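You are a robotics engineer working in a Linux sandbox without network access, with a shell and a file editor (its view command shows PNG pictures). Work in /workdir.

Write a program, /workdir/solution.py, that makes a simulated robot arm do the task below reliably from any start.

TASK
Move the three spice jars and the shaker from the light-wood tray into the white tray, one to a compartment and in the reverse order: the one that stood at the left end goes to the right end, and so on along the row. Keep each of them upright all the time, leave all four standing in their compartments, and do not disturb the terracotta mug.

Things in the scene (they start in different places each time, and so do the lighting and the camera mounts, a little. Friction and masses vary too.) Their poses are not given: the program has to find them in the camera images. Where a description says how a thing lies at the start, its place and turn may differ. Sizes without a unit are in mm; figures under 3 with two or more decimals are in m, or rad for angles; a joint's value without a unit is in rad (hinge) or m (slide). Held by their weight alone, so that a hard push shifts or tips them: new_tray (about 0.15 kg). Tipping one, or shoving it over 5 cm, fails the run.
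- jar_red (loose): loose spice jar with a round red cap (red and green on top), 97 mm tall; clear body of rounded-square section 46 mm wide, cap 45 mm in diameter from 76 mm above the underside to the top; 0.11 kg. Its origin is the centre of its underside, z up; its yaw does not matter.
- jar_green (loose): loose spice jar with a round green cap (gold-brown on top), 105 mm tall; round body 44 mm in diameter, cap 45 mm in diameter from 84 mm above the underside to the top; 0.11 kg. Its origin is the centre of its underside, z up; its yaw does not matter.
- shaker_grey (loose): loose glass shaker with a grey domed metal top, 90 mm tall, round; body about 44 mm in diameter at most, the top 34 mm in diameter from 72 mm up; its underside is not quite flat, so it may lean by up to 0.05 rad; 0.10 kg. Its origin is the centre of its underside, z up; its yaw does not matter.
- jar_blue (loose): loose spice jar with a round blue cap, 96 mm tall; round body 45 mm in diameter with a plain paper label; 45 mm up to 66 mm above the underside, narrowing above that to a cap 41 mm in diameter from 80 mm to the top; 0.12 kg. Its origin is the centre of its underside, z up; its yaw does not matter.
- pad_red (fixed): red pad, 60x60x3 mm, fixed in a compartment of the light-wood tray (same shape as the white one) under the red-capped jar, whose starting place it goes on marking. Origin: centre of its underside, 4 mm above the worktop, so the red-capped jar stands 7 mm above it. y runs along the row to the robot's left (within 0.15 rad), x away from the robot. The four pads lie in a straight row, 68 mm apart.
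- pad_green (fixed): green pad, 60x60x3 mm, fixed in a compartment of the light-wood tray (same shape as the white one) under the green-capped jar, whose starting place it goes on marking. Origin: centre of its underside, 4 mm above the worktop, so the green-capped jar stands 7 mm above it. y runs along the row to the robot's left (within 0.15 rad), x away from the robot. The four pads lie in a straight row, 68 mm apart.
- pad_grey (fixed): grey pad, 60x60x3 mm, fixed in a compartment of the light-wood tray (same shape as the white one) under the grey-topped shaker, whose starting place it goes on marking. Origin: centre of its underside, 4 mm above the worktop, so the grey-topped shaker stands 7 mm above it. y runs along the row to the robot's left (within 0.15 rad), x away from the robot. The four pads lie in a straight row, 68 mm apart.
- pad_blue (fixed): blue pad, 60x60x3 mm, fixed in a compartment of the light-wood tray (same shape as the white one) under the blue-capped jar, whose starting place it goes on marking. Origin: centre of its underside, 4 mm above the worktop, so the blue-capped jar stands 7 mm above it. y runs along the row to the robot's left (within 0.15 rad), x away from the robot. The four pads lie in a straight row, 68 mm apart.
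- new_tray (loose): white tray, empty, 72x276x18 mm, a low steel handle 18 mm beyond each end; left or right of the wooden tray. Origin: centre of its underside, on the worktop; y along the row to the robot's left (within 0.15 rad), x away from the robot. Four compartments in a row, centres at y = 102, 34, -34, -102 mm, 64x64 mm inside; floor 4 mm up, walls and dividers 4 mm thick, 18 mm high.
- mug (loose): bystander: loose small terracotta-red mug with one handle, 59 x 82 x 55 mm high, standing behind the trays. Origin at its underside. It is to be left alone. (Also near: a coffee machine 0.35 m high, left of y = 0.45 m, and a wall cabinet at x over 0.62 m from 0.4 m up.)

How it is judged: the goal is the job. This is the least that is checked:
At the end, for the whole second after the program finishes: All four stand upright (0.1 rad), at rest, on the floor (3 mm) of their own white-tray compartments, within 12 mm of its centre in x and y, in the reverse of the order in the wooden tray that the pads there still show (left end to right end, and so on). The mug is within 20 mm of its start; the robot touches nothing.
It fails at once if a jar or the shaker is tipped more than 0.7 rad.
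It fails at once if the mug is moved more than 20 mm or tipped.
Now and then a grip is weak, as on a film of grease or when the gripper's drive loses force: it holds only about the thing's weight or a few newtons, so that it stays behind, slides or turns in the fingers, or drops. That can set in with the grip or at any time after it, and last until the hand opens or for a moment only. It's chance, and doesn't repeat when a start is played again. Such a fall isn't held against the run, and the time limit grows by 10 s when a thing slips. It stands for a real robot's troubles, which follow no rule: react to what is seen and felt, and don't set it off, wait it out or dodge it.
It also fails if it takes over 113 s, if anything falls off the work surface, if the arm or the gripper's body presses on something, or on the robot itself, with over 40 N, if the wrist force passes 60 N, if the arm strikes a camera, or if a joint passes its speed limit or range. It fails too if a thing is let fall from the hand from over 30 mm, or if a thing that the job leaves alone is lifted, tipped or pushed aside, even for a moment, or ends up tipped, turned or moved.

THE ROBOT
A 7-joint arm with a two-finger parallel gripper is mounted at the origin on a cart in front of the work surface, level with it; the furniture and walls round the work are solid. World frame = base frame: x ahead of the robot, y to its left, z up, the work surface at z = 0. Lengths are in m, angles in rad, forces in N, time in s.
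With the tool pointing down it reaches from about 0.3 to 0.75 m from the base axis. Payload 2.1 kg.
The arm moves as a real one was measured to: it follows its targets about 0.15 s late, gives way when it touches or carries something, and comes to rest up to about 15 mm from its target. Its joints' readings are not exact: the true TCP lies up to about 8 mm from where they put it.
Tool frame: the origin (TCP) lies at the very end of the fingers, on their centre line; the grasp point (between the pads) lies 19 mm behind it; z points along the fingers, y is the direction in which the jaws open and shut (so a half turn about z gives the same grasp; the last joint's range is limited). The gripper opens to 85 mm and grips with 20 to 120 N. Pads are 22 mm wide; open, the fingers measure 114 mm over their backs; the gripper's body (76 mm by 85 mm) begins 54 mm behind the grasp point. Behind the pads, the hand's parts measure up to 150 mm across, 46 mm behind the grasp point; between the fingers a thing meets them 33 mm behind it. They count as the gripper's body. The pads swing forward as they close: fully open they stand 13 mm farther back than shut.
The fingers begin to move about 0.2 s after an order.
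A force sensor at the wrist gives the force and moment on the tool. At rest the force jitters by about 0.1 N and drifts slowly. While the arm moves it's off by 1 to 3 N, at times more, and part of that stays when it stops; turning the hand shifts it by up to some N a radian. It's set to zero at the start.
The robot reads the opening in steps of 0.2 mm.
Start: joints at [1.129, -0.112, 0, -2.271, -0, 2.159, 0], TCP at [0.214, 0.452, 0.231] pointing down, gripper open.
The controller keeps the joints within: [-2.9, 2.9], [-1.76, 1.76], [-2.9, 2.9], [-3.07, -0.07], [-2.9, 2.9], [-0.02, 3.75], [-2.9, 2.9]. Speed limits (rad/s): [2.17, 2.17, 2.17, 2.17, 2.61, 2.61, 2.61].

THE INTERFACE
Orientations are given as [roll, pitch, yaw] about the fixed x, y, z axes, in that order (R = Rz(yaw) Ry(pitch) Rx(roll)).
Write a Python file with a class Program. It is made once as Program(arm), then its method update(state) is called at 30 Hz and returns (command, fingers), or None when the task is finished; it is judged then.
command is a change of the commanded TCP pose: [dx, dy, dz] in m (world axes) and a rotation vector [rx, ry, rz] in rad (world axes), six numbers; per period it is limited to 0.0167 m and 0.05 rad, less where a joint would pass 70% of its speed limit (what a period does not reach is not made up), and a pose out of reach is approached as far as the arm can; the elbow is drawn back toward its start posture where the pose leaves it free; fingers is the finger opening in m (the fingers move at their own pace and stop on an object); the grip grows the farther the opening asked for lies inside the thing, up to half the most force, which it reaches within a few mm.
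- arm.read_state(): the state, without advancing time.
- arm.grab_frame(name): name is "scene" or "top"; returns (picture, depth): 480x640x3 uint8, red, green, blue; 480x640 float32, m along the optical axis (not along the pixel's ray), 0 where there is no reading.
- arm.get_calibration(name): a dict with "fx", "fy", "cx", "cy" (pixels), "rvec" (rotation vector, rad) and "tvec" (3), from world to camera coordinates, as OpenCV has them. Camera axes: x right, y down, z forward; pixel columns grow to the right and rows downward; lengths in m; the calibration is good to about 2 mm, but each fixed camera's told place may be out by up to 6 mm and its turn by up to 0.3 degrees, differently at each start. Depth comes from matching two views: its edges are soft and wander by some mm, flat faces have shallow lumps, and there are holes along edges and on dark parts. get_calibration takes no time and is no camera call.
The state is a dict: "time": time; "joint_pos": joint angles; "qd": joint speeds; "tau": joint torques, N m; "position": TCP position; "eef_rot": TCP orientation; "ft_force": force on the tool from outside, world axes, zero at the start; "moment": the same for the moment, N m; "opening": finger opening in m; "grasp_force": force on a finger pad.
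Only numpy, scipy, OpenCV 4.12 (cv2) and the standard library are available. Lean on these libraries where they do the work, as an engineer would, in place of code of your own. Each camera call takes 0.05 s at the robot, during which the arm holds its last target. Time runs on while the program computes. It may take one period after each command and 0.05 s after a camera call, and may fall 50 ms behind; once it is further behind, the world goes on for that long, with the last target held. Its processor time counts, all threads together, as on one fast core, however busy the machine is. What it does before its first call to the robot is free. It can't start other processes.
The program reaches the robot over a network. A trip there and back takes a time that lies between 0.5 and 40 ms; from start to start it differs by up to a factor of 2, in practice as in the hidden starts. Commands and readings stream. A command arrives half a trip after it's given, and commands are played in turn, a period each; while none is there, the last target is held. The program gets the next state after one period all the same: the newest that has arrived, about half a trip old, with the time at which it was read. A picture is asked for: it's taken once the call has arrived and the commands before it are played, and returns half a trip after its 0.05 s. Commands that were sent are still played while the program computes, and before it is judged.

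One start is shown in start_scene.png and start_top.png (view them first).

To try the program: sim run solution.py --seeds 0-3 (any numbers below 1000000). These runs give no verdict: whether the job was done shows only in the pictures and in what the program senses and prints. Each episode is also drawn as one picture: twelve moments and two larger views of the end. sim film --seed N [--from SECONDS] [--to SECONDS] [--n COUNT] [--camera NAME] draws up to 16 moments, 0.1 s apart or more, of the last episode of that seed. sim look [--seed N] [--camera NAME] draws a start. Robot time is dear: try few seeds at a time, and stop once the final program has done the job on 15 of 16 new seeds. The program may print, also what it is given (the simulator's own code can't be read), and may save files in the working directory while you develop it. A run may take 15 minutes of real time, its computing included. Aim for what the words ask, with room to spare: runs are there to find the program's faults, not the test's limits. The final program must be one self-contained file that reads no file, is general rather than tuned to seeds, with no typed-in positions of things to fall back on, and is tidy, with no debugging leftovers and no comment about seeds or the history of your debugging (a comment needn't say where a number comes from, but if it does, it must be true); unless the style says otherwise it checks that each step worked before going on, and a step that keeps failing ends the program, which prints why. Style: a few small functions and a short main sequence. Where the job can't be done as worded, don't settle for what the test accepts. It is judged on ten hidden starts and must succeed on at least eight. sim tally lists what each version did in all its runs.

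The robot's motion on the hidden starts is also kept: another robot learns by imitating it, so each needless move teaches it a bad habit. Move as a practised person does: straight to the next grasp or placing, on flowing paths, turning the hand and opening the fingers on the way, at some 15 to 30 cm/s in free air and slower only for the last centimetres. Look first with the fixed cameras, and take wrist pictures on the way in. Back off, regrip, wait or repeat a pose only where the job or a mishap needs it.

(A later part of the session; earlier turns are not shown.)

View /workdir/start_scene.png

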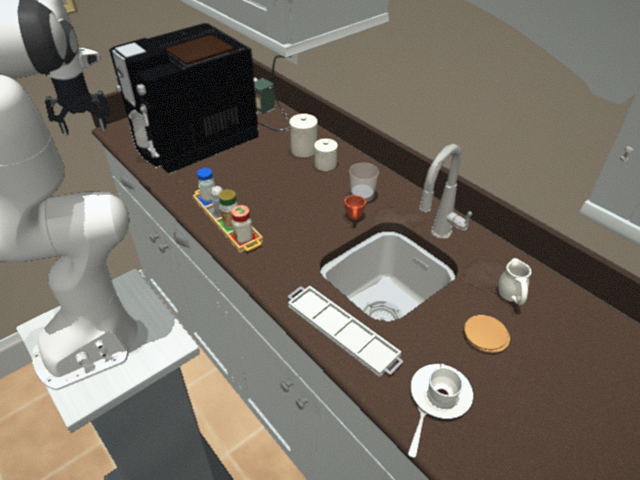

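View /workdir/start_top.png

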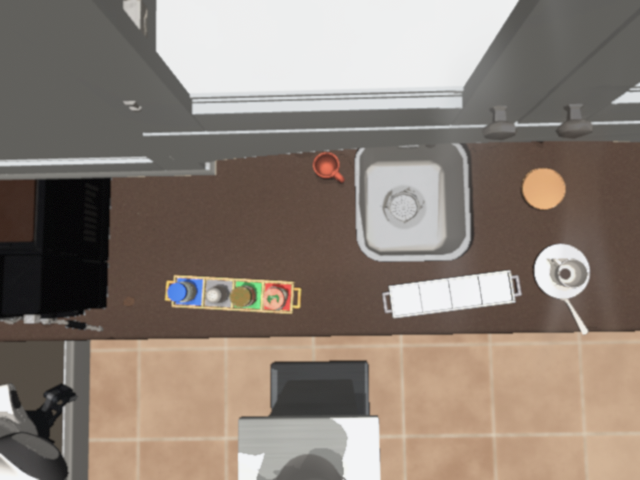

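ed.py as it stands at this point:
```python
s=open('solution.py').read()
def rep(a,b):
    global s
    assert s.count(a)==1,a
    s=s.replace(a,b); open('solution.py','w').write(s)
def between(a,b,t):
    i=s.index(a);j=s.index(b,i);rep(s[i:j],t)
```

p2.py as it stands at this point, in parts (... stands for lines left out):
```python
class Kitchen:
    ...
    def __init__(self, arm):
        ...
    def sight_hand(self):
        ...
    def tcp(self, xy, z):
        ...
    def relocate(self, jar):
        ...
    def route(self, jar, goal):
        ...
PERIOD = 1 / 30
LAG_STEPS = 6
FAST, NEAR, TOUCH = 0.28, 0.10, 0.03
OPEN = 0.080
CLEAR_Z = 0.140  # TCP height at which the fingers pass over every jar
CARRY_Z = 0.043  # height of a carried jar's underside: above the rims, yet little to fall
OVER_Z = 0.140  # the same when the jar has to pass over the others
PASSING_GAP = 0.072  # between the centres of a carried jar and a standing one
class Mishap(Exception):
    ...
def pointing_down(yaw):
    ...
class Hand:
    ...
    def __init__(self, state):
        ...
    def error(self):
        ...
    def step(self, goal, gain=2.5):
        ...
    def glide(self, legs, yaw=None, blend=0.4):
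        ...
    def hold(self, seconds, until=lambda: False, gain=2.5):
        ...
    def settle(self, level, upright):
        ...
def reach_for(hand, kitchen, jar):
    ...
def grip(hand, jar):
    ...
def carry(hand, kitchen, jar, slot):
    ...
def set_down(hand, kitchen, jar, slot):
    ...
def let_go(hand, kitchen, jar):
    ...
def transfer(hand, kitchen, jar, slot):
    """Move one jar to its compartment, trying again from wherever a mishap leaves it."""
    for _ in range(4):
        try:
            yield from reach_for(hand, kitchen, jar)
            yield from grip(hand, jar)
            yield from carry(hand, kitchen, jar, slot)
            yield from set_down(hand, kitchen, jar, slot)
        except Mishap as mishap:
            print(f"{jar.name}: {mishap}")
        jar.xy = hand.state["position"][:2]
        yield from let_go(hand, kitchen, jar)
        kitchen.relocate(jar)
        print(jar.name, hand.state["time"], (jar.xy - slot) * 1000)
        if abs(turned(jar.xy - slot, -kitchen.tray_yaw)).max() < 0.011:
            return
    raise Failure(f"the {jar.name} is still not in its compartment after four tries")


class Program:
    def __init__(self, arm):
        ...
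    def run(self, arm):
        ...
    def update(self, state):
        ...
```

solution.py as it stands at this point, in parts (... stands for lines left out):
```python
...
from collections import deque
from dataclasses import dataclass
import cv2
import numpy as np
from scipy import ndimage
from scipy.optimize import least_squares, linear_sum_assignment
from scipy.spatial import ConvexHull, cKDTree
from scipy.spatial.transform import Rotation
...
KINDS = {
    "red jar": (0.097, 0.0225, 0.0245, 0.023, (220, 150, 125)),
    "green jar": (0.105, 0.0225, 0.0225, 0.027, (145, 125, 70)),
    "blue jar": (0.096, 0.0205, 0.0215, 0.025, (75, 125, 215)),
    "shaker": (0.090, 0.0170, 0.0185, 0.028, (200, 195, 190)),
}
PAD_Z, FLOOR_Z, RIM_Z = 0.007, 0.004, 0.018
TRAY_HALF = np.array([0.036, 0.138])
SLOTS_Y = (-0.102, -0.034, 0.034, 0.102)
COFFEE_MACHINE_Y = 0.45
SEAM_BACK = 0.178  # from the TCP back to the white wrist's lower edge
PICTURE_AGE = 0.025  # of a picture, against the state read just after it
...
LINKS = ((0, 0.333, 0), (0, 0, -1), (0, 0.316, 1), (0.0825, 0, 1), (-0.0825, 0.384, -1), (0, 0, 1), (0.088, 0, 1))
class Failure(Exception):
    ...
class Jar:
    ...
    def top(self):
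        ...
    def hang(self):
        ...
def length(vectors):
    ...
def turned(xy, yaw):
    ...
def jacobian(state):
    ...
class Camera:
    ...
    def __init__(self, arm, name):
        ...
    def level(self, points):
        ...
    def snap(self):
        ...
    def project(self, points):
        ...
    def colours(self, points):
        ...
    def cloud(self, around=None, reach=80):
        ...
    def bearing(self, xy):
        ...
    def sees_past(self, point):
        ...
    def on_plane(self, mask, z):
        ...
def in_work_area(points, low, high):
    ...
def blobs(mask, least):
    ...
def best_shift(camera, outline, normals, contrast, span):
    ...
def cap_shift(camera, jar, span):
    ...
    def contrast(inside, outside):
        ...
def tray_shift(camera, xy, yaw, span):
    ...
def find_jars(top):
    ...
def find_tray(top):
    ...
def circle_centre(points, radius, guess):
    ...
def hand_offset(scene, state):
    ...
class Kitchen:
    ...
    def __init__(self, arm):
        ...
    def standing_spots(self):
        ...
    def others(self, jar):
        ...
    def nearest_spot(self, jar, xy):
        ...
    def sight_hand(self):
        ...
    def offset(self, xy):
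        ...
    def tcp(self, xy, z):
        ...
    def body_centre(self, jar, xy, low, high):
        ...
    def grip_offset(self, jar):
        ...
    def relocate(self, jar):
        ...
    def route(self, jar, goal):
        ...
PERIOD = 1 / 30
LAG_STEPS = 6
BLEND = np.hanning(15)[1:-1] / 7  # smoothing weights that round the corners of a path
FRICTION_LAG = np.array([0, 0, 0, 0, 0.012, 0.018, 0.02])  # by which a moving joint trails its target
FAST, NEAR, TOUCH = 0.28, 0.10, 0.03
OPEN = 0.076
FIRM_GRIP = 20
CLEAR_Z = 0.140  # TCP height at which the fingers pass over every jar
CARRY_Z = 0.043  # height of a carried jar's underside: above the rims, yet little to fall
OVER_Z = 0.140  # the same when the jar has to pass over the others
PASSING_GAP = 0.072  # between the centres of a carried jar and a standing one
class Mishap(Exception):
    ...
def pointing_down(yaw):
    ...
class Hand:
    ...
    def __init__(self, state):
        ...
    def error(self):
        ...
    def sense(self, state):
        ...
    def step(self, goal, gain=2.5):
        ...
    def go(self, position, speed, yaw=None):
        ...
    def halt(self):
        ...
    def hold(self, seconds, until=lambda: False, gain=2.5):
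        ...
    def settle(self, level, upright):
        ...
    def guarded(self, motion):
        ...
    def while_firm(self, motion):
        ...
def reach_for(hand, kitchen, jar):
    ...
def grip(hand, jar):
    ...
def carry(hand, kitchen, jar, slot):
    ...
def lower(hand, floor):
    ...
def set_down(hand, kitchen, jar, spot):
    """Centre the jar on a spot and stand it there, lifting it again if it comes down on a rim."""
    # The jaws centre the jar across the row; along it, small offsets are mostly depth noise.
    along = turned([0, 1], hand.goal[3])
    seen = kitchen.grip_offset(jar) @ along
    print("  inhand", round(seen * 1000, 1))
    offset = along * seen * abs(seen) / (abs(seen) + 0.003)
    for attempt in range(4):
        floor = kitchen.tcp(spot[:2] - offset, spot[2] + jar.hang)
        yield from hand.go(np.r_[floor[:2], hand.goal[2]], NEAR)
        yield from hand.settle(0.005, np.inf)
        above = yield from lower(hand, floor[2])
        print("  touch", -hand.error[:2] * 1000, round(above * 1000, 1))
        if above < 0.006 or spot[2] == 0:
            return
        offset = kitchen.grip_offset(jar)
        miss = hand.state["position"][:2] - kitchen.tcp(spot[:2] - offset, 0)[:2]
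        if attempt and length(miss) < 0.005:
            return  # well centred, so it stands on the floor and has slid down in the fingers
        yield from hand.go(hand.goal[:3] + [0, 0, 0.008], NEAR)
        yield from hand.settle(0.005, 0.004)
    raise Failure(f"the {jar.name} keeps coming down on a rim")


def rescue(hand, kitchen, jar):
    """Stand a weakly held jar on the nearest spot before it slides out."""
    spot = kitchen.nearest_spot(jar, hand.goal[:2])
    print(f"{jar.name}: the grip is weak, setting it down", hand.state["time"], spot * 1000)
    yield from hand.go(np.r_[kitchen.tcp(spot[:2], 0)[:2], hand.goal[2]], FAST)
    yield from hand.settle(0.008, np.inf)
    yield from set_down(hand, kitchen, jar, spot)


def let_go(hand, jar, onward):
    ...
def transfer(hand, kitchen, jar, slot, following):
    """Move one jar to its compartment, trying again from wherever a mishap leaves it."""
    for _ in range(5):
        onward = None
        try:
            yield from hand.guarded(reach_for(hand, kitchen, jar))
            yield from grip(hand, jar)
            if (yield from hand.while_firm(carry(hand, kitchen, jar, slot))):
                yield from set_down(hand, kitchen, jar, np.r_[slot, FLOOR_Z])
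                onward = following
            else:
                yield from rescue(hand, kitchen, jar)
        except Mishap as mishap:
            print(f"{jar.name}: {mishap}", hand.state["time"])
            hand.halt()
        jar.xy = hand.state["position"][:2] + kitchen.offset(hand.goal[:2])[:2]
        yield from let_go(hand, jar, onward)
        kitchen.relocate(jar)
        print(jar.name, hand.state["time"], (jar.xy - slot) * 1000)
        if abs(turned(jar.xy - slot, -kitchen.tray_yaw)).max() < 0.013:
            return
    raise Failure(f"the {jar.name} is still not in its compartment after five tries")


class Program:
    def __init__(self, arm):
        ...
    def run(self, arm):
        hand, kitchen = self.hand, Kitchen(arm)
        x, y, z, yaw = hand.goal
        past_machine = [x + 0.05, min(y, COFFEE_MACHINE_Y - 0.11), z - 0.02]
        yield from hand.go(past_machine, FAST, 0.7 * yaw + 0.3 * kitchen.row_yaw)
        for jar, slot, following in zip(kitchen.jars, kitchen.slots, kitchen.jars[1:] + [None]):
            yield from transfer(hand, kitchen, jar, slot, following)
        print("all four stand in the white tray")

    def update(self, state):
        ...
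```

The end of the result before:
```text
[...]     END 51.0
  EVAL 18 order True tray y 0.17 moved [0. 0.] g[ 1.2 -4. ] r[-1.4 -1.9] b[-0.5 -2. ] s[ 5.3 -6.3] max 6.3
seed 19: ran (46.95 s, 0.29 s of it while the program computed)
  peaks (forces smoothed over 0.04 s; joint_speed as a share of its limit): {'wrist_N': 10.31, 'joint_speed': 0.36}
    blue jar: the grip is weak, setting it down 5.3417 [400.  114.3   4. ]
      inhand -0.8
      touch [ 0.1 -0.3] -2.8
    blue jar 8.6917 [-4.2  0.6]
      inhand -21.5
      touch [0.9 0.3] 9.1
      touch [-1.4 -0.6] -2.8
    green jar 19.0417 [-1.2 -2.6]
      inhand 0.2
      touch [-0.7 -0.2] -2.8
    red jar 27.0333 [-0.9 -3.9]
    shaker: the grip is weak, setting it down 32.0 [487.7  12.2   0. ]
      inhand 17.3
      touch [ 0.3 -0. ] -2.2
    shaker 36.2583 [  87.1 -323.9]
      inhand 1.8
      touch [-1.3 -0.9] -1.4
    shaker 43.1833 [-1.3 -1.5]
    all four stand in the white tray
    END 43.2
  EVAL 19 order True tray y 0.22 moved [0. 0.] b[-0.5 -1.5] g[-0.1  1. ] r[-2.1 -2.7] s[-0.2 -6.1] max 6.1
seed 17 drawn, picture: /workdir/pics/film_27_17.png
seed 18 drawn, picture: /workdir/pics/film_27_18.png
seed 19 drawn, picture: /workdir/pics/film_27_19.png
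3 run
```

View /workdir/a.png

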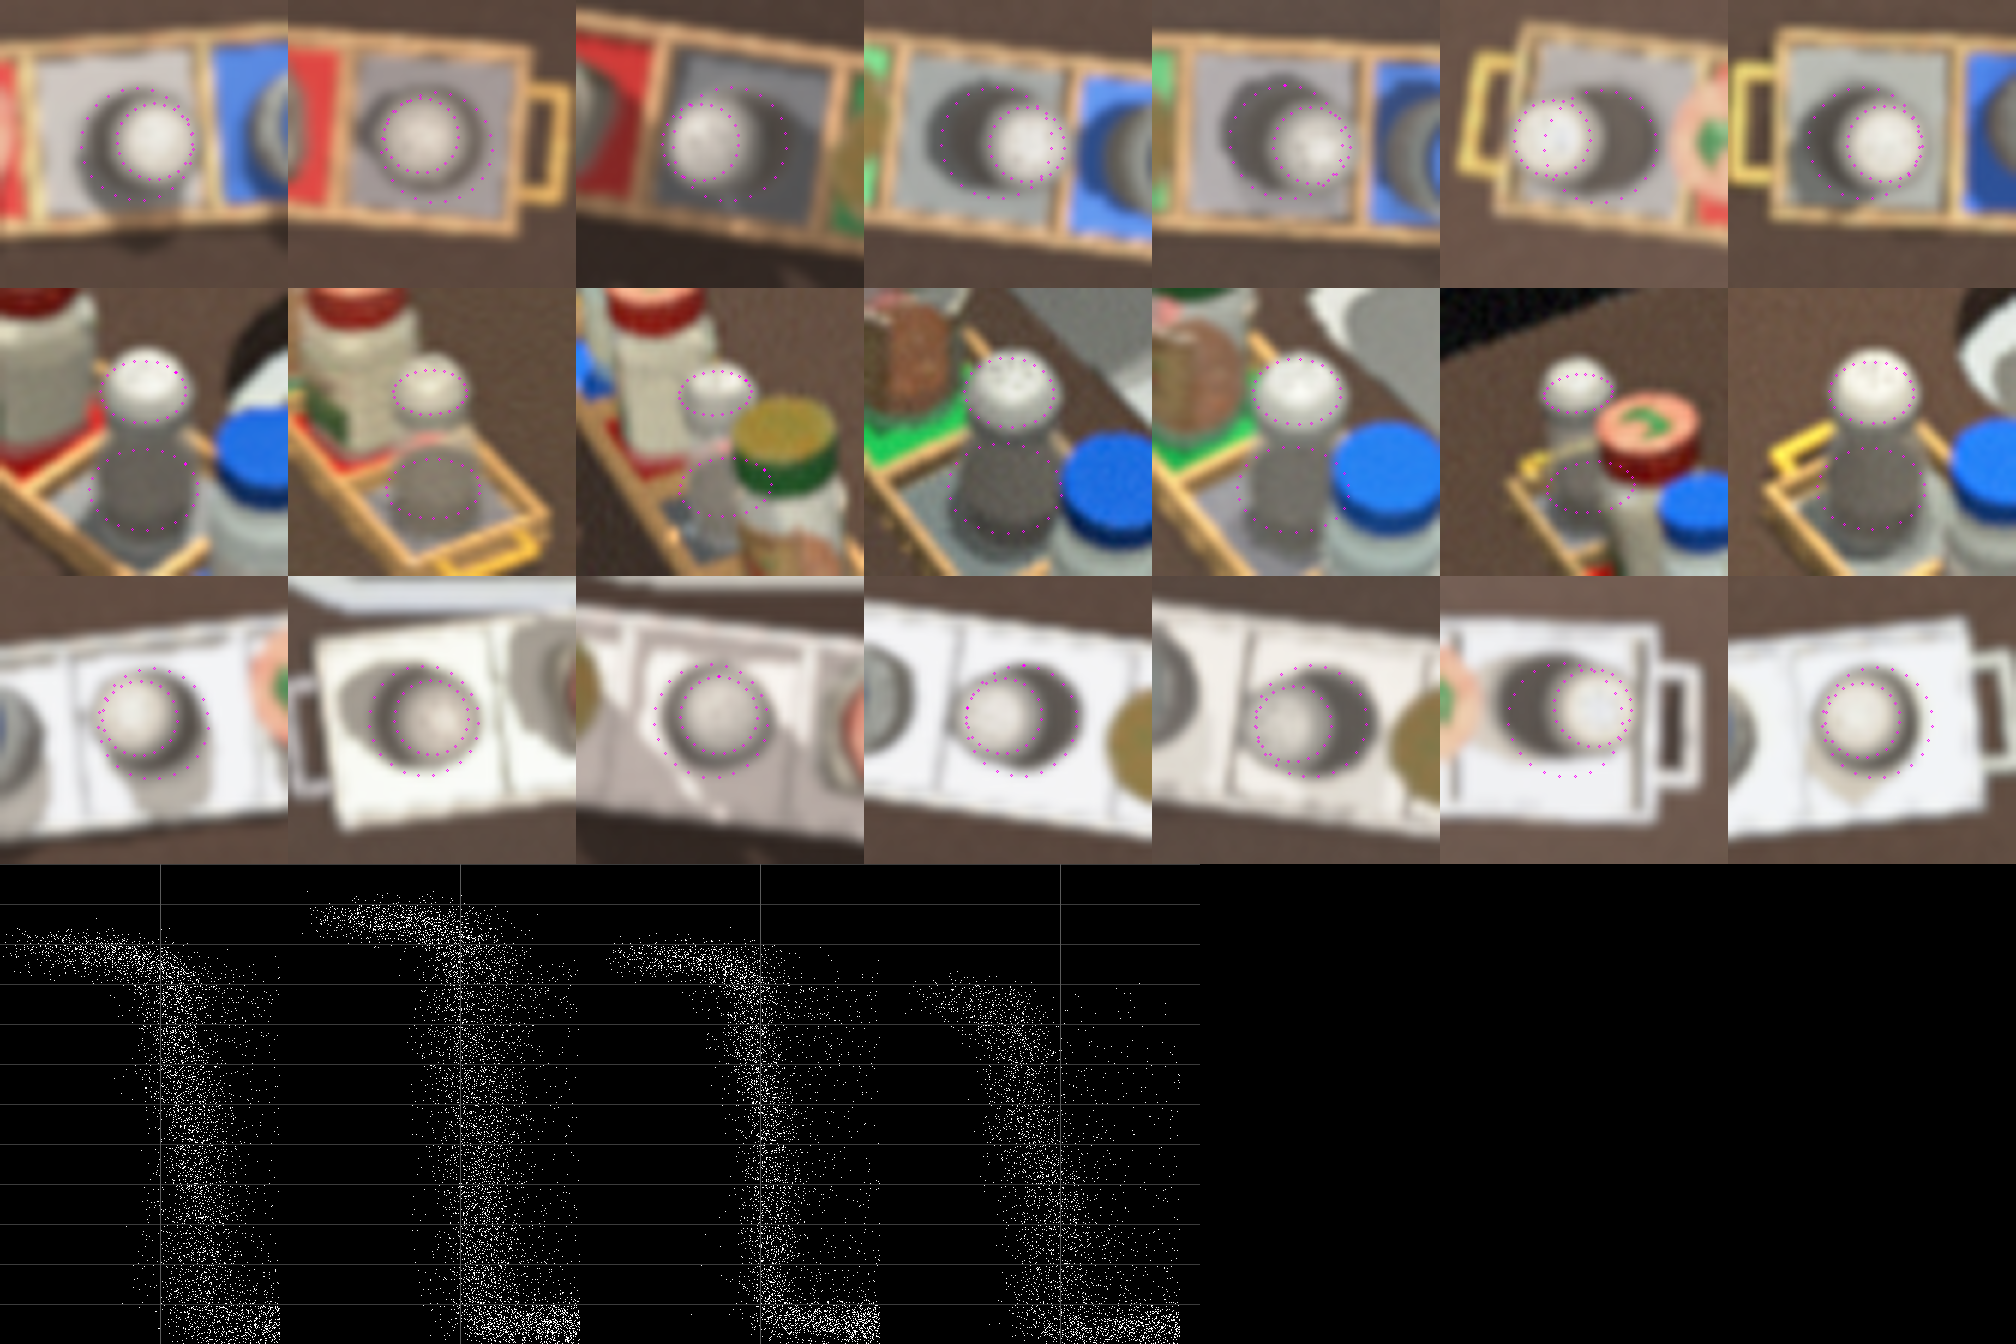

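```bash
cd /workdir; python3 - <<'E'
from ed import *
rep('''    print("  inhand", round(seen * 1000, 1))\n''','')
rep('''        print("  touch", -hand.error[:2] * 1000, round(above * 1000, 1))\n''','')
rep('''        print(jar.name, hand.state["time"], (jar.xy - slot) * 1000)\n''','')
rep(''', hand.state["time"], spot * 1000)''',')');rep('''{mishap}", hand.state["time"])''','{mishap}")')
rep("above < 0.006","above < 0.0045")
rep('''        yield from hand.go(hand.goal[:3] + [0, 0, 0.008], NEAR)
''','''        print(f"{jar.name}: it touched too early, centring it again")
        yield from hand.go(hand.goal[:3] + [0, 0, 0.008], NEAR)
''')
rep('''    yield from hand.settle(0.008, np.inf)
''','''    yield from hand.settle(0.012, np.inf)
    low = kitchen.tcp(spot[:2], jar.hang + (RIM_Z + 0.008 if spot[2] else 0.012))
    yield from hand.go(np.r_[low[:2], min(low[2], hand.goal[2])], NEAR)
''')
rep('''        if abs(turned(jar.xy - slot, -kitchen.tray_yaw)).max() < 0.013:
''','''        miss = abs(turned(jar.xy - slot, -kitchen.tray_yaw)).max()
        if miss < 0.013:
            print(f"{jar.name}: in its compartment, about {1000 * miss:.0f} mm from the centre")
''')
rep('''        past_machine =''','''        # Swing clear of the coffee machine; then the jars from the left fill the slots from the right.
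        past_machine =''')
E
cat solution.py
```

```bash
cd /workdir; sim run solution.py --seeds 100-107 | grep -v printed:
```

```text
"""Move the four spice containers from the wooden tray into the white one, in reverse order.

The top camera finds the things. The scene camera sees the things and the hand together, so
all places are kept in its frame and the hand's offset in that frame is measured on the way in.
Motions are generators that yield one (command, fingers) pair per control period.
"""
from collections import deque
from dataclasses import dataclass

import cv2
import numpy as np
from scipy import ndimage
from scipy.optimize import least_squares, linear_sum_assignment
from scipy.spatial import ConvexHull, cKDTree
from scipy.spatial.transform import Rotation

# name: height, cap radius, body radius in the depth image, TCP depth below the top when held, top's colour
KINDS = {
    "red jar": (0.097, 0.0225, 0.0245, 0.023, (220, 150, 125)),
    "green jar": (0.105, 0.0225, 0.0225, 0.027, (145, 125, 70)),
    "blue jar": (0.096, 0.0205, 0.0215, 0.025, (75, 125, 215)),
    "shaker": (0.090, 0.0170, 0.0185, 0.028, (200, 195, 190)),
}
PAD_Z, FLOOR_Z, RIM_Z = 0.007, 0.004, 0.018
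TRAY_HALF = np.array([0.036, 0.138])
SLOTS_Y = (-0.102, -0.034, 0.034, 0.102)
COFFEE_MACHINE_Y = 0.45
SEAM_BACK = 0.178  # from the TCP back to the white wrist's lower edge
PICTURE_AGE = 0.025  # of a picture, against the state read just after it
# Modified Denavit-Hartenberg rows of the arm: a, d, twist in quarter turns.
LINKS = ((0, 0.333, 0), (0, 0, -1), (0, 0.316, 1), (0.0825, 0, 1), (-0.0825, 0.384, -1), (0, 0, 1), (0.088, 0, 1))


class Failure(Exception):
    """The job cannot go on."""


@dataclass(eq=False)
class Jar:
    name: str
    height: float
    radius: float
    body_radius: float
    grip_depth: float
    xy: np.ndarray
    base: float = PAD_Z

    @property
    def top(self):
        return self.base + self.height

    @property
    def hang(self):
        """How far the underside lies below the TCP when the jar is held."""
        return self.height - self.grip_depth


def length(vectors):
    return np.linalg.norm(vectors, axis=-1)


def turned(xy, yaw):
    return np.asarray(xy) @ np.array([[np.cos(yaw), np.sin(yaw)], [-np.sin(yaw), np.cos(yaw)]])


def jacobian(state):
    """TCP velocity and spin per unit speed of each joint."""
    twists = [np.pi / 2 * link[2] for link in LINKS]
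    turns = Rotation.from_euler("XZ", np.c_[twists, state["joint_pos"]]).as_matrix()
    frame, origin, origins, axes = np.eye(3), np.zeros(3), [], []
    for (a, d, _), turn in zip(LINKS, turns):
        origin = origin + a * frame[:, 0] + d * frame @ turn[:, 2]
        frame = frame @ turn
        origins.append(origin)
        axes.append(frame[:, 2])
    return np.c_[np.cross(axes, state["position"] - np.array(origins)), axes].T


# ---------------------------------------------------------------- seeing

class Camera:
    """A fixed camera, levelled on the worktop, with its latest picture."""

    def __init__(self, arm, name):
        self.arm, self.name = arm, name
        cal = arm.get_calibration(name)
        self.focal, self.centre = np.array([cal["fx"], cal["fy"]]), np.array([cal["cx"], cal["cy"]])
        self.rot = Rotation.from_rotvec(np.ravel(cal["rvec"])).as_matrix()
        self.origin = -np.ravel(cal["tvec"]) @ self.rot
        self.snap()
        pixels = np.dstack(np.indices(self.depth.shape)[::-1])
        rays = np.dstack([(pixels - self.centre) / self.focal, np.ones(self.depth.shape)])
        self.level(rays[::3, ::3] @ self.rot * self.depth[::3, ::3, None] + self.origin)
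        self.rays = (rays.reshape(-1, 3) @ self.rot).reshape(rays.shape).astype(np.float32)

    def level(self, points):
        """Correct the told tilt and height so that the worktop lies at z = 0."""
        flat = points[(abs(points[..., 2]) < 0.025) & (points[..., 0] > 0.3) & (abs(points[..., 1]) < 0.8)]
        for tolerance in (0.008, 0.005, 0.004, 0.004):
            terms = np.c_[flat[:, :2], np.ones(len(flat))]
            plane = np.linalg.lstsq(terms, flat[:, 2], rcond=None)[0]
            flat = flat[abs(flat[:, 2] - terms @ plane) < tolerance]
        tilt = Rotation.from_rotvec([-plane[1], plane[0], 0])
        self.origin[2] = -tilt.apply(flat - self.origin)[:, 2].mean()
        self.rot = self.rot @ tilt.as_matrix().T

    def snap(self):
        picture, self.depth = self.arm.grab_frame(self.name)
        self.picture = picture.astype(np.float32)

    def project(self, points):
        local = (points - self.origin) @ self.rot.T
        return (local[..., :2] / local[..., 2:] * self.focal + self.centre).astype(np.float32)

    def colours(self, points):
        """The picture's colours at a 2-D array of world points."""
        return cv2.remap(self.picture, self.project(points), None, cv2.INTER_LINEAR)

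    def cloud(self, around=None, reach=80):
        """World points of all pixels, or of those near a point; holes fall on the camera."""
        window = np.s_[:, :]
        if around is not None:
            u, v = self.project(around).astype(int)
            window = np.s_[max(v - reach, 0):v + reach, max(u - reach, 0):u + reach]
        return self.rays[window] * self.depth[window][..., None] + self.origin

    def bearing(self, xy):
        return (xy - self.origin[:2]) / length(xy - self.origin[:2])

    def sees_past(self, point):
        """Whether the view goes on well beyond a point, so that nothing is at it or hides it."""
        beyond = length(self.cloud(point, 2) - self.origin) - length(point - self.origin)
        return np.median(beyond) > 0.03

    def on_plane(self, mask, z):
        """Where the rays of the masked pixels meet the height z."""
        rays = self.rays[mask]
        return self.origin[:2] + rays[:, :2] * (z - self.origin[2]) / rays[:, 2:]


def in_work_area(points, low, high):
    x, y, z = np.moveaxis(points, -1, 0)
    return (x > 0.3) & (x < 0.8) & (y > -0.5) & (y < COFFEE_MACHINE_Y - 0.03) & (z > low) & (z < high)


def blobs(mask, least):
    """Masks of the connected parts with at least so many pixels, largest first."""
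    _, labels, stats, _ = cv2.connectedComponentsWithStats(mask.astype(np.uint8))
    areas = stats[1:, cv2.CC_STAT_AREA]
    return [labels == i + 1 for i in np.argsort(-areas) if areas[i] >= least]


def best_shift(camera, outline, normals, contrast, span):
    """The level shift that gives an outline the most contrast between its inside and outside."""
    best = np.zeros(3)
    for reach, step in ((span, 0.002), (0.002, 0.0005)):
        ticks = np.arange(-reach, reach + step / 2, step)
        shifts = best + np.stack(np.meshgrid(ticks, ticks, [0]), -1).reshape(-1, 1, 3)
        inside, outside = (camera.colours(outline + shifts + d * normals) for d in (-0.0025, 0.0025))
        best = shifts[contrast(inside, outside).mean(1).argmax(), 0]
    return best[:2]


def cap_shift(camera, jar, span):
    """How far the round top of a jar is seen from jar.xy."""
    def contrast(inside, outside):
        if jar.name == "shaker":
            return (inside - outside).mean(-1).clip(-40, 40)
        own = np.median(inside, axis=1, keepdims=True)
        return np.tanh(length(outside - own) / 60) - np.tanh(length(inside - own) / 60)

    angles = np.linspace(0, 2 * np.pi, 36, endpoint=False)
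    normals = np.c_[np.cos(angles), np.sin(angles), 0 * angles]
    below, inset = (0.015, 0.003) if jar.name == "shaker" else (0.001, 0.0005)
    outline = np.r_[jar.xy, jar.top - below] + normals * (jar.radius - inset)
    return best_shift(camera, outline, normals, contrast, span)


def tray_shift(camera, xy, yaw, span):
    """How far the white tray's silhouette is seen from xy."""
    outline, normals = [], []
    for side in np.array([[1, 0], [-1, 0], [0, 1], [0, -1]]):
        normal = turned(side, yaw)
        for along in np.linspace(-0.9, 0.9, 16):
            point = xy + turned((side + along * side[::-1]) * TRAY_HALF, yaw)
            faces_camera = normal @ (camera.origin[:2] - point) > 0
            outline.append([*point, 0 if faces_camera else RIM_Z])
            normals.append([*normal, 0])
    return best_shift(camera, np.array(outline), np.array(normals),
                      lambda inside, outside: np.log((inside[..., 2] + 5) / (outside[..., 2] + 5)), span)


def find_jars(top):
    """The four things in the wooden tray, from left to right."""
    points = top.cloud()
    caps = [cap for cap in blobs(in_work_area(points, 0.08, 0.125), 50)
            if np.ptp(points[cap][:, :2], axis=0).max() < 0.075][:4]
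    if len(caps) < 4:
        raise Failure(f"only {len(caps)} of the four things are seen")
    seen = np.array([np.median(top.picture[cap], axis=0) for cap in caps])
    known = np.array([kind[-1] for kind in KINDS.values()])
    _, kinds = linear_sum_assignment(length(seen[:, None] / seen.sum(1)[:, None, None]
                                            - known / known.sum(1)[:, None]))
    names = [list(KINDS)[k] for k in kinds]
    jars = [Jar(name, *KINDS[name][:-1], points[cap].mean(0)[:2]) for name, cap in zip(names, caps)]
    for jar in jars:
        jar.xy = jar.xy + cap_shift(top, jar, 0.006)
    return sorted(jars, key=lambda jar: -jar.xy[1])


def find_tray(top):
    """Centre and yaw of the white tray."""
    points, whiteness = top.cloud(), top.picture[..., 2]
    low = cv2.medianBlur(in_work_area(points, -0.008, 0.03).astype(np.uint8), 5) > 0
    white = low & (whiteness > np.mean(np.percentile(whiteness[low], [50, 98])))
    white = cv2.morphologyEx(white.astype(np.uint8), cv2.MORPH_CLOSE, np.ones((7, 7)))
    for blob in blobs(cv2.morphologyEx(white, cv2.MORPH_OPEN, np.ones((13, 13))), 2000):
        area = top.on_plane(blob, RIM_Z)
        spread, axes = np.linalg.eigh(np.cov(area.T))
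        if np.allclose(np.sqrt(3 * spread), TRAY_HALF, rtol=0.2):
            xy, yaw = area.mean(0), np.arctan(-axes[0, 1] / axes[1, 1])
            return xy + tray_shift(top, xy, yaw, 0.012), yaw
    raise Failure("the white tray is not seen")


def circle_centre(points, radius, guess):
    return least_squares(lambda centre: length(points - centre) - radius, guess,
                         loss="soft_l1", f_scale=0.002, ftol=1e-4).x


def hand_offset(scene, state):
    """Seen less told position of the hand, from its round body and the wrist above it."""
    axes = Rotation.from_euler("xyz", state["eef_rot"]).as_matrix()
    points = scene.cloud(state["position"] - 0.16 * axes[:, 2], 50).reshape(-1, 3)
    local = (points - state["position"]) @ axes
    body, wrist = abs(local[:, 2] + 0.147) < 0.019, abs(local[:, 2] + 0.192) < 0.012
    radius = np.where(body, 0.0375, 0.044)
    use = (body | wrist) & (abs(length(local[:, :2]) - radius) < 0.02)
    if use.sum() < 150:
        return None
    centre = circle_centre(local[use, :2], radius[use], [0, 0])
    # The height comes from the seam between the black body and the white wrist.
    view = (scene.origin - state["position"]) @ axes
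    back, angle = np.meshgrid(np.arange(-0.014, 0.0141, 0.0005) + SEAM_BACK,
                              np.arctan2(view[1], view[0]) + np.linspace(-0.7, 0.7, 15))
    wall = np.dstack([centre[0] + 0.042 * np.cos(angle), centre[1] + 0.042 * np.sin(angle), -back])
    brightness = scene.colours(wall @ axes.T + state["position"]).mean((0, 2))
    seam = back[0, ndimage.gaussian_filter1d(brightness, 3, order=1).argmax()]
    return axes @ np.r_[centre, SEAM_BACK - seam]


class Kitchen:
    """What is known of the things' places, in the scene camera's frame."""

    def __init__(self, arm):
        top, self.scene = Camera(arm, "top"), Camera(arm, "scene")
        self.jars = find_jars(top)
        tray, self.tray_yaw = find_tray(top)
        shift = np.median([cap_shift(self.scene, jar, 0.02) for jar in self.jars if jar.name != "shaker"], axis=0)
        for jar in self.jars:
            jar.xy = jar.xy + shift
        row = self.jars[0].xy - self.jars[-1].xy
        self.row_yaw = np.arctan2(-row[0], row[1])
        # The handles blur the tray's ends in the slanted view, so only its long sides are used.
        across = turned([1, 0], self.tray_yaw)
        tray = tray + shift + across * (across @ tray_shift(self.scene, tray + shift, self.tray_yaw, 0.006))
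        self.slots = tray + turned([[0, y] for y in SLOTS_Y], self.tray_yaw)

        points = top.cloud()
        below = points[..., 2] < -0.02
        brinks = top.on_plane(below & ~ndimage.binary_erosion(below), 0)
        tall = points[in_work_area(points, 0.035, 0.35)][:, :2]
        tall = tall[cKDTree([jar.xy for jar in self.jars]).query(tall)[0] > 0.06]
        self.brinks, self.bystanders = cKDTree(brinks + shift), cKDTree(tall + shift)
        self.worktop = cKDTree(points[in_work_area(points, -0.008, 0.008)][::5, :2] + shift)
        self.spots = self.standing_spots()
        self.hand_sightings = []

    def standing_spots(self):
        """Places (x, y, floor height) that can take a jar: the compartments and the free worktop."""
        homes = np.array([jar.xy for jar in self.jars])
        low, high = np.percentile(np.vstack([homes, self.slots]), [0, 100], axis=0)
        grid = np.mgrid[low[0] - 0.1:high[0] + 0.1:0.01, low[1]:high[1]:0.01].reshape(2, -1).T
        free = self.worktop.query(grid, distance_upper_bound=0.01)[0] < 0.01
        for hazards, gap in ((self.brinks, 0.035), (self.bystanders, 0.09)):
            free &= hazards.query(grid, distance_upper_bound=gap)[0] > gap
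        for row, yaw in ((homes, self.row_yaw), (self.slots, self.tray_yaw)):
            free &= (abs(turned(grid - row.mean(0), -yaw)) > TRAY_HALF + [0.038, 0.058]).any(1)
        return np.vstack([np.c_[xy, np.full(len(xy), z)]
                          for xy, z in ((homes, PAD_Z), (self.slots, FLOOR_Z), (grid[free], 0))])

    def others(self, jar):
        return cKDTree([other.xy for other in self.jars if other is not jar])

    def nearest_spot(self, jar, xy):
        """The nearest vacant spot, with room for the fingers beside the other jars."""
        room = np.where(self.spots[:, 2] > 0, 0.05, 0.085)
        vacant = self.spots[self.others(jar).query(self.spots[:, :2])[0] > room]
        return vacant[length(vacant[:, :2] - xy).argmin()]

    def sight_hand(self):
        """Note the hand's offset in a new picture; returns the state at the picture's moment."""
        self.scene.snap()
        state = dict(self.scene.arm.read_state())
        state["position"] = state["position"] - PICTURE_AGE * jacobian(state)[:3] @ state["qd"]
        offset = hand_offset(self.scene, state)
        if offset is not None:
            self.hand_sightings.append((state["position"][:2], offset))
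        return state

    def offset(self, xy):
        """Seen less told position of the hand near xy; near sightings count most."""
        if not self.hand_sightings:
            return np.zeros(3)
        places, offsets = map(np.array, zip(*self.hand_sightings))
        return np.average(offsets, axis=0, weights=np.exp(-(length(places - xy) / 0.25) ** 2))

    def tcp(self, xy, z):
< truncated lines 319-345 >
...low, seen[2] - 0.006)
        return np.zeros(2) if centre is None else centre - middle[:2]

    def relocate(self, jar):
        """Look for the jar standing at or near the place where it was left, and note where it is."""
        self.scene.snap()
        points = self.scene.cloud(np.r_[jar.xy, jar.top], 110)
        points = points[in_work_area(points, jar.height - 0.008, jar.height + 0.02)]
        points = points[(self.others(jar).query(points[:, :2])[0] > 0.038)
                        & (length(points[:, :2] - jar.xy) < 0.18)
                        & (self.bystanders.query(points[:, :2], distance_upper_bound=0.02)[0] > 0.02)]
        cap = max(cKDTree(points).query_ball_point(points[::8], 0.03), key=len, default=[])
        if len(cap) >= 40:
            cap = points[cap]
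            xy = cap[cap[:, 2] > np.percentile(cap[:, 2], 90) - 0.007, :2].mean(0)
            xy = xy + 0.006 * self.scene.bearing(xy)  # the cap's far edge is missing in the depth image
            centre = self.body_centre(jar, xy, jar.height - 0.05, jar.height - 0.01)
            jar.xy = xy if centre is None else (xy + centre) / 2
        elif self.scene.sees_past(np.r_[jar.xy, jar.height - 0.012]):
            raise Failure(f"the {jar.name} is no longer standing")
        jar.base = self.nearest_spot(jar, jar.xy)[2]

    def route(self, jar, goal):
        """Corners of a short low way round the other jars, over free worktop; None if there is none."""
        others = self.others(jar).data
        ends = np.array([jar.xy, goal])
        along = (goal - jar.xy) / length(goal - jar.xy)
        frame = np.array([along, turned(along, np.pi / 2)])
        clearance = np.minimum(PASSING_GAP, 0.97 * cKDTree(ends).query(others)[0])
        blocking = cKDTree(np.linspace(*ends, 100)).query(others)[0] < clearance
        if not blocking.any():
            return ends
        angles = np.linspace(0, 2 * np.pi, 24, endpoint=False)
        rings = others[blocking, None] + clearance[blocking, None, None] * np.c_[np.cos(angles), np.sin(angles)]
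        local = (np.vstack([ends, *rings]) - jar.xy) @ frame.T
        hull = np.array(sorted(local[ConvexHull(local).vertices], key=lambda corner: corner[0]))
        ways = []
        for side in (1, -1):
            corners = np.vstack([jar.xy, jar.xy + hull[side * hull[:, 1] > 1e-4] @ frame, goal])
            line = np.linspace(corners[:-1], corners[1:], 15).reshape(-1, 2)
            brink = self.brinks.query(line, distance_upper_bound=0.06)[0].min()
            if (brink > 0.02 and self.bystanders.query(line, distance_upper_bound=0.07)[0].min() > 0.06
                    and (cKDTree(line).query(others)[0] > 0.95 * clearance).all()):
                ways.append((length(np.diff(corners, axis=0)).sum() + 3 * max(0.06 - brink, 0), corners))
        return min(ways, key=lambda way: way[0])[1] if ways else None


# ---------------------------------------------------------------- moving

PERIOD = 1 / 30
LAG_STEPS = 6
BLEND = np.hanning(15)[1:-1] / 7  # smoothing weights that round the corners of a path
FRICTION_LAG = np.array([0, 0, 0, 0, 0.012, 0.018, 0.02])  # by which a moving joint trails its target
FAST, NEAR, TOUCH = 0.28, 0.10, 0.03
OPEN = 0.076
FIRM_GRIP = 20
CLEAR_Z = 0.140  # TCP height at which the fingers pass over every jar
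CARRY_Z = 0.043  # height of a carried jar's underside: above the rims, yet little to fall
OVER_Z = 0.140  # the same when the jar has to pass over the others
PASSING_GAP = 0.072  # between the centres of a carried jar and a standing one


class Mishap(Exception):
    """A step went wrong in a way that another try may mend."""


def pointing_down(yaw):
    """Tool orientation with the jaws closing across a row that is turned by yaw."""
    return Rotation.from_euler("xyz", [np.pi, 0, np.pi / 2 + yaw])


class Hand:
    """Follows a goal (x, y, z, yaw) on a smoothed path and makes up for joint friction."""

    def __init__(self, state):
        self.state = state
        self.goal = np.r_[state["position"], state["eef_rot"][2] - np.pi / 2]
        self.goals = deque([self.goal] * len(BLEND), maxlen=len(BLEND))
        self.path = deque([self.goal] * (LAG_STEPS + 2), maxlen=LAG_STEPS + 2)
        self.sent = state["position"], pointing_down(self.goal[3])
        self.trim, self.lead = np.zeros(6), np.zeros(7)
        self.fingers = OPEN
        self.held_width = None

    @property
    def error(self):
        return self.goal[:3] - self.state["position"]

    def sense(self, state):
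        """Take a new state; the path stood still for any periods that a picture took."""
        missed = round((state["time"] - self.state["time"]) / PERIOD) - 1
        self.path.extend([self.path[-1]] * missed)
        self.state = state

    def step(self, goal, gain=2.5):
        """One period's command; the gain is that of the trim on the tracking error."""
        if self.held_width and self.state["opening"] < self.held_width - 0.008:
            raise Mishap("it slipped out of the fingers")
        due = np.mean(list(self.path)[:5], axis=0)
        turn = pointing_down(due[3]) * Rotation.from_euler("xyz", self.state["eef_rot"]).inv()
        error = np.r_[due[:3] - self.state["position"], turn.as_rotvec()]
        limit = np.repeat([0.005, 0.02], 3)
        calm = 1 / (1 + (length(self.path[-1][:2] - self.path[0][:2]) / 0.015) ** 2)
        self.trim += gain * PERIOD * (calm * error.clip(-limit, limit) - (1 - calm) * self.trim)
        self.trim = self.trim.clip(-4 * limit, 4 * limit)

        self.goal = goal
        self.goals.append(goal)
        pose = BLEND @ np.array(self.goals)
        motion = jacobian(self.state)
        joint_steps = np.linalg.pinv(motion) @ np.insert(pose - self.path[-1], 3, [0, 0])
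        self.lead = (self.lead + (4 * joint_steps).clip(-0.008, 0.008)).clip(-FRICTION_LAG, FRICTION_LAG)
        self.path.append(pose)

        extra = self.trim + motion @ self.lead
        position, rotation = pose[:3] + extra[:3], Rotation.from_rotvec(extra[3:]) * pointing_down(pose[3])
        move, turn = position - self.sent[0], (rotation * self.sent[1].inv()).as_rotvec()
        share = 1 / max(1, length(move) / 0.016, length(turn) / 0.045)
        self.sent = self.sent[0] + share * move, Rotation.from_rotvec(share * turn) * self.sent[1]
        return share * np.r_[move, turn], self.fingers

    def go(self, position, speed, yaw=None):
        """Lead the goal along a line; the arm is still on its way when this ends."""
        end = np.r_[position, self.goal[3] if yaw is None else yaw]
        seconds = max(length(end[:3] - self.goal[:3]) / speed, abs(end[3] - self.goal[3]), PERIOD)
        for goal in np.linspace(self.goal, end, round(seconds / PERIOD) + 1)[1:]:
            yield self.step(goal)

    def halt(self):
        """Drop the rest of the path, and stay at the height that the arm has reached."""
        self.goal = self.path[-1].copy()
        self.goal[2] = max(self.goal[2], self.state["position"][2] - 0.001)
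        self.goals.extend([self.goal] * len(self.goals))
        self.path.extend([self.goal] * len(self.path))

    def hold(self, seconds, until=lambda: False, gain=2.5):
        """Keep the goal until a condition is met; returns whether it was met in time."""
        for _ in range(round(seconds / PERIOD)):
            if until():
                return True
            yield self.step(self.goal, gain)
        return False

    def settle(self, level, upright):
        yield from self.hold(1.5, lambda: length(self.error[:2]) < level and abs(self.error[2]) < upright)

    def guarded(self, motion):
        """Run a motion that is meant to touch nothing."""
        free = self.state["ft_force"]
        for command in motion:
            yield command
            if length(self.state["ft_force"] - free) > 12:
                raise Mishap("something was in the way")

    def while_firm(self, motion):
        """Run a motion unless the grip turns weak and stays so; returns whether it was finished."""
        weak_steps = 0
        for command in motion:
            yield command
            weak_steps = weak_steps + 1 if self.state["grasp_force"] < FIRM_GRIP else 0
            if weak_steps >= 4:
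                self.halt()
                return False
        return True


def reach_for(hand, kitchen, jar):
    """Bring the open fingers round the jar's cap."""
    yield from hand.go(kitchen.tcp(jar.xy, CLEAR_Z), FAST, kitchen.row_yaw)
    yield from hand.go(kitchen.tcp(jar.xy, jar.top - jar.grip_depth + 0.006), 0.8 * NEAR)
    kitchen.sight_hand()
    yield from hand.go(kitchen.tcp(jar.xy, jar.top - jar.grip_depth), NEAR)
    yield from hand.settle(0.004, 0.010)


def grip(hand, jar):
    width = 2 * jar.radius
    hand.fingers = width - 0.016
    yield from hand.hold(1.5, lambda: hand.state["opening"] < width + 0.008)
    yield from hand.hold(0.5, lambda: hand.state["grasp_force"] > FIRM_GRIP, gain=0)
    if not -0.008 < hand.state["opening"] - width < 0.012:
        raise Mishap("the fingers did not close on the cap")
    hand.held_width = min(hand.state["opening"], width)


def carry(hand, kitchen, jar, slot):
    """Lift the jar straight out and bring it over its compartment."""
    corners, z = kitchen.route(jar, slot), CARRY_Z + jar.hang
    if corners is None:
        corners, z = np.array([jar.xy, slot]), OVER_Z + jar.hang
    yield from hand.go(np.r_[hand.goal[:2], kitchen.tcp(jar.xy, z)[2]], NEAR)
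    marks = np.r_[0, np.cumsum(length(np.diff(corners, axis=0)))]
    goals = np.c_[[kitchen.tcp(corner, z) for corner in corners],
                  np.interp(marks, marks[[0, -1]], [hand.goal[3], kitchen.tray_yaw])]
    done = 0
    while done < marks[-1]:
        done += PERIOD * min(FAST, NEAR + 2.5 * min(done, marks[-1] - done))
        yield hand.step(np.array([np.interp(done, marks, column) for column in goals.T]))
    yield from hand.go(kitchen.tcp(slot, CARRY_Z + jar.hang), NEAR)
    yield from hand.go(kitchen.tcp(slot, RIM_Z + 0.008 + jar.hang), TOUCH)


def lower(hand, floor):
    """Go down until something bears the jar; returns how far above the expected TCP height that is."""
    forces = deque([hand.state["ft_force"][2]], maxlen=20)
    while hand.state["ft_force"][2] < np.median(forces) + 3 and hand.state["position"][2] > floor - 0.008:
        if hand.goal[2] < floor - 0.035:
            raise Mishap("it does not go down")
        forces.append(hand.state["ft_force"][2])
        yield hand.step(hand.goal - [0, 0, TOUCH * PERIOD, 0])
    hand.halt()
    return hand.state["position"][2] - floor


def set_down(hand, kitchen, jar, spot):
    """Centre the jar on a spot and stand it there, lifting it again if it comes down on a rim."""
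    # The jaws centre the jar across the row; along it, small offsets are mostly depth noise.
    along = turned([0, 1], hand.goal[3])
    seen = kitchen.grip_offset(jar) @ along
    offset = along * seen * abs(seen) / (abs(seen) + 0.003)
    for attempt in range(4):
        floor = kitchen.tcp(spot[:2] - offset, spot[2] + jar.hang)
        yield from hand.go(np.r_[floor[:2], hand.goal[2]], NEAR)
        yield from hand.settle(0.005, np.inf)
        above = yield from lower(hand, floor[2])
        if above < 0.0045 or spot[2] == 0:
            return
        offset = kitchen.grip_offset(jar)
        miss = hand.state["position"][:2] - kitchen.tcp(spot[:2] - offset, 0)[:2]
        if attempt and length(miss) < 0.005:
            return  # well centred, so it stands on the floor and has slid down in the fingers
        print(f"{jar.name}: it touched too early, centring it again")
        yield from hand.go(hand.goal[:3] + [0, 0, 0.008], NEAR)
        yield from hand.settle(0.005, 0.004)
    raise Failure(f"the {jar.name} keeps coming down on a rim")


def rescue(hand, kitchen, jar):
    """Stand a weakly held jar on the nearest spot before it slides out."""
    spot = kitchen.nearest_spot(jar, hand.goal[:2])
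    print(f"{jar.name}: the grip is weak, setting it down")
    yield from hand.go(np.r_[kitchen.tcp(spot[:2], 0)[:2], hand.goal[2]], FAST)
    yield from hand.settle(0.012, np.inf)
    low = kitchen.tcp(spot[:2], jar.hang + (RIM_Z + 0.008 if spot[2] else 0.012))
    yield from hand.go(np.r_[low[:2], min(low[2], hand.goal[2])], NEAR)
    yield from set_down(hand, kitchen, jar, spot)


def let_go(hand, jar, onward):
    """Open the fingers, rise clear of all jars and set off toward the next one, if any."""
    hand.held_width, hand.fingers = None, OPEN
    if not (yield from hand.hold(1.5, lambda: hand.state["opening"] > 2 * jar.radius + 0.004, gain=0)):
        raise Failure("the fingers do not open")
    yield from hand.go(np.r_[hand.goal[:2], max(hand.goal[2], CLEAR_Z + 0.005)], 0.7 * FAST)
    if onward is None:
        yield from hand.settle(0.01, 0.008)
    else:
        way = onward.xy - hand.goal[:2]
        yield from hand.go(hand.goal[:3] + np.r_[way * min(1, 0.1 / length(way)), 0], FAST)


def transfer(hand, kitchen, jar, slot, following):
    """Move one jar to its compartment, trying again from wherever a mishap leaves it."""
    for _ in range(5):
        onward = None
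        try:
            yield from hand.guarded(reach_for(hand, kitchen, jar))
            yield from grip(hand, jar)
            if (yield from hand.while_firm(carry(hand, kitchen, jar, slot))):
                yield from set_down(hand, kitchen, jar, np.r_[slot, FLOOR_Z])
                onward = following
            else:
                yield from rescue(hand, kitchen, jar)
        except Mishap as mishap:
            print(f"{jar.name}: {mishap}")
            hand.halt()
        jar.xy = hand.state["position"][:2] + kitchen.offset(hand.goal[:2])[:2]
        yield from let_go(hand, jar, onward)
        kitchen.relocate(jar)
        miss = abs(turned(jar.xy - slot, -kitchen.tray_yaw)).max()
        if miss < 0.013:
            print(f"{jar.name}: in its compartment, about {1000 * miss:.0f} mm from the centre")
            return
    raise Failure(f"the {jar.name} is still not in its compartment after five tries")


class Program:
    def __init__(self, arm):
        self.hand = Hand(arm.read_state())
        self.steps = self.run(arm)

    def run(self, arm):
        hand, kitchen = self.hand, Kitchen(arm)
        x, y, z, yaw = hand.goal
        # Swing clear of the coffee machine; then the jars from the left fill the slots from the right.
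        past_machine = [x + 0.05, min(y, COFFEE_MACHINE_Y - 0.11), z - 0.02]
        yield from hand.go(past_machine, FAST, 0.7 * yaw + 0.3 * kitchen.row_yaw)
        for jar, slot, following in zip(kitchen.jars, kitchen.slots, kitchen.jars[1:] + [None]):
            yield from transfer(hand, kitchen, jar, slot, following)
        print("all four stand in the white tray")

    def update(self, state):
        self.hand.sense(state)
        try:
            return next(self.steps, None)
        except Failure as failure:
            print(f"stopped: {failure}")
            return None
```

```text
seed 100: ran (34.03 s, 0.07 s of it while the program computed)
  peaks (forces smoothed over 0.04 s; joint_speed as a share of its limit): {'wrist_N': 6.87, 'joint_speed': 0.37}
    shaker: in its compartment, about 3 mm from the centre
    red jar: in its compartment, about 4 mm from the centre
    green jar: in its compartment, about 3 mm from the centre
    blue jar: in its compartment, about 1 mm from the centre
    all four stand in the white tray
seed 101: ran (37.92 s, 0.1 s of it while the program computed)
  peaks (forces smoothed over 0.04 s; joint_speed as a share of its limit): {'wrist_N': 7.87, 'joint_speed': 0.38}
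    blue jar: in its compartment, about 3 mm from the centre
    green jar: in its compartment, about 4 mm from the centre
    shaker: the grip is weak, setting it down
    shaker: in its compartment, about 4 mm from the centre
    red jar: in its compartment, about 4 mm from the centre
    all four stand in the white tray
seed 102: ran (38.69 s, 0.09 s of it while the program computed)
  peaks (forces smoothed over 0.04 s; joint_speed as a share of its limit): {'wrist_N': 7.83, 'joint_speed': 0.36}
    red jar: in its compartment, about 4 mm from the centre
    green jar: the grip is weak, setting it down
    green jar: in its compartment, about 2 mm from the centre
    blue jar: in its compartment, about 2 mm from the centre
    shaker: in its compartment, about 2 mm from the centre
    all four stand in the white tray
seed 103: ran (35.38 s, 0.08 s of it while the program computed)
  peaks (forces smoothed over 0.04 s; joint_speed as a share of its limit): {'wrist_N': 7.88, 'joint_speed': 0.4}
    red jar: in its compartment, about 0 mm from the centre
    blue jar: in its compartment, about 1 mm from the centre
    green jar: in its compartment, about 1 mm from the centre
    shaker: in its compartment, about 3 mm from the centre
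    all four stand in the white tray
seed 104: ran (34.62 s, 0.05 s of it while the program computed)
  peaks (forces smoothed over 0.04 s; joint_speed as a share of its limit): {'wrist_N': 8.2, 'joint_speed': 0.33}
    green jar: in its compartment, about 2 mm from the centre
    red jar: in its compartment, about 4 mm from the centre
    shaker: in its compartment, about 3 mm from the centre
    blue jar: in its compartment, about 2 mm from the centre
    all four stand in the white tray
seed 105: ran (36.86 s)
  peaks (forces smoothed over 0.04 s; joint_speed as a share of its limit): {'wrist_N': 8.02, 'joint_speed': 0.35}
    blue jar: in its compartment, about 3 mm from the centre
    red jar: in its compartment, about 3 mm from the centre
    shaker: in its compartment, about 2 mm from the centre
    green jar: in its compartment, about 1 mm from the centre
    all four stand in the white tray
seed 106: ran (29.62 s, 0.12 s of it while the program computed)
  peaks (forces smoothed over 0.04 s; joint_speed as a share of its limit): {'wrist_N': 11.16, 'joint_speed': 0.4}
    green jar: it touched too early, centring it again
    green jar: in its compartment, about 4 mm from the centre
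    red jar: it touched too early, centring it again
    red jar: in its compartment, about 7 mm from the centre
    blue jar: it touched too early, centring it again
    stopped: the blue jar is no longer standing
seed 107: ran (44.76 s, 0.1 s of it while the program computed)
  peaks (forces smoothed over 0.04 s; joint_speed as a share of its limit): {'wrist_N': 7.75, 'joint_speed': 0.42}
    shaker: in its compartment, about 3 mm from the centre
    blue jar: in its compartment, about 4 mm from the centre
    green jar: in its compartment, about 2 mm from the centre
    red jar: the grip is weak, setting it down
    red jar: the grip is weak, setting it down
    red jar: in its compartment, about 1 mm from the centre
    all four stand in the white tray
seed 100 drawn, picture: /workdir/pics/film_35_100.png
seed 101 drawn, picture: /workdir/pics/film_35_101.png
seed 102 drawn, picture: /workdir/pics/film_35_102.png
seed 103 drawn, picture: /workdir/pics/film_35_103.png
seed 104 drawn, picture: /workdir/pics/film_35_104.png
seed 105 drawn, picture: /workdir/pics/film_35_105.png
seed 106 drawn, picture: /workdir/pics/film_35_106.png
seed 107 drawn, picture: /workdir/pics/film_35_107.png
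8 run
```

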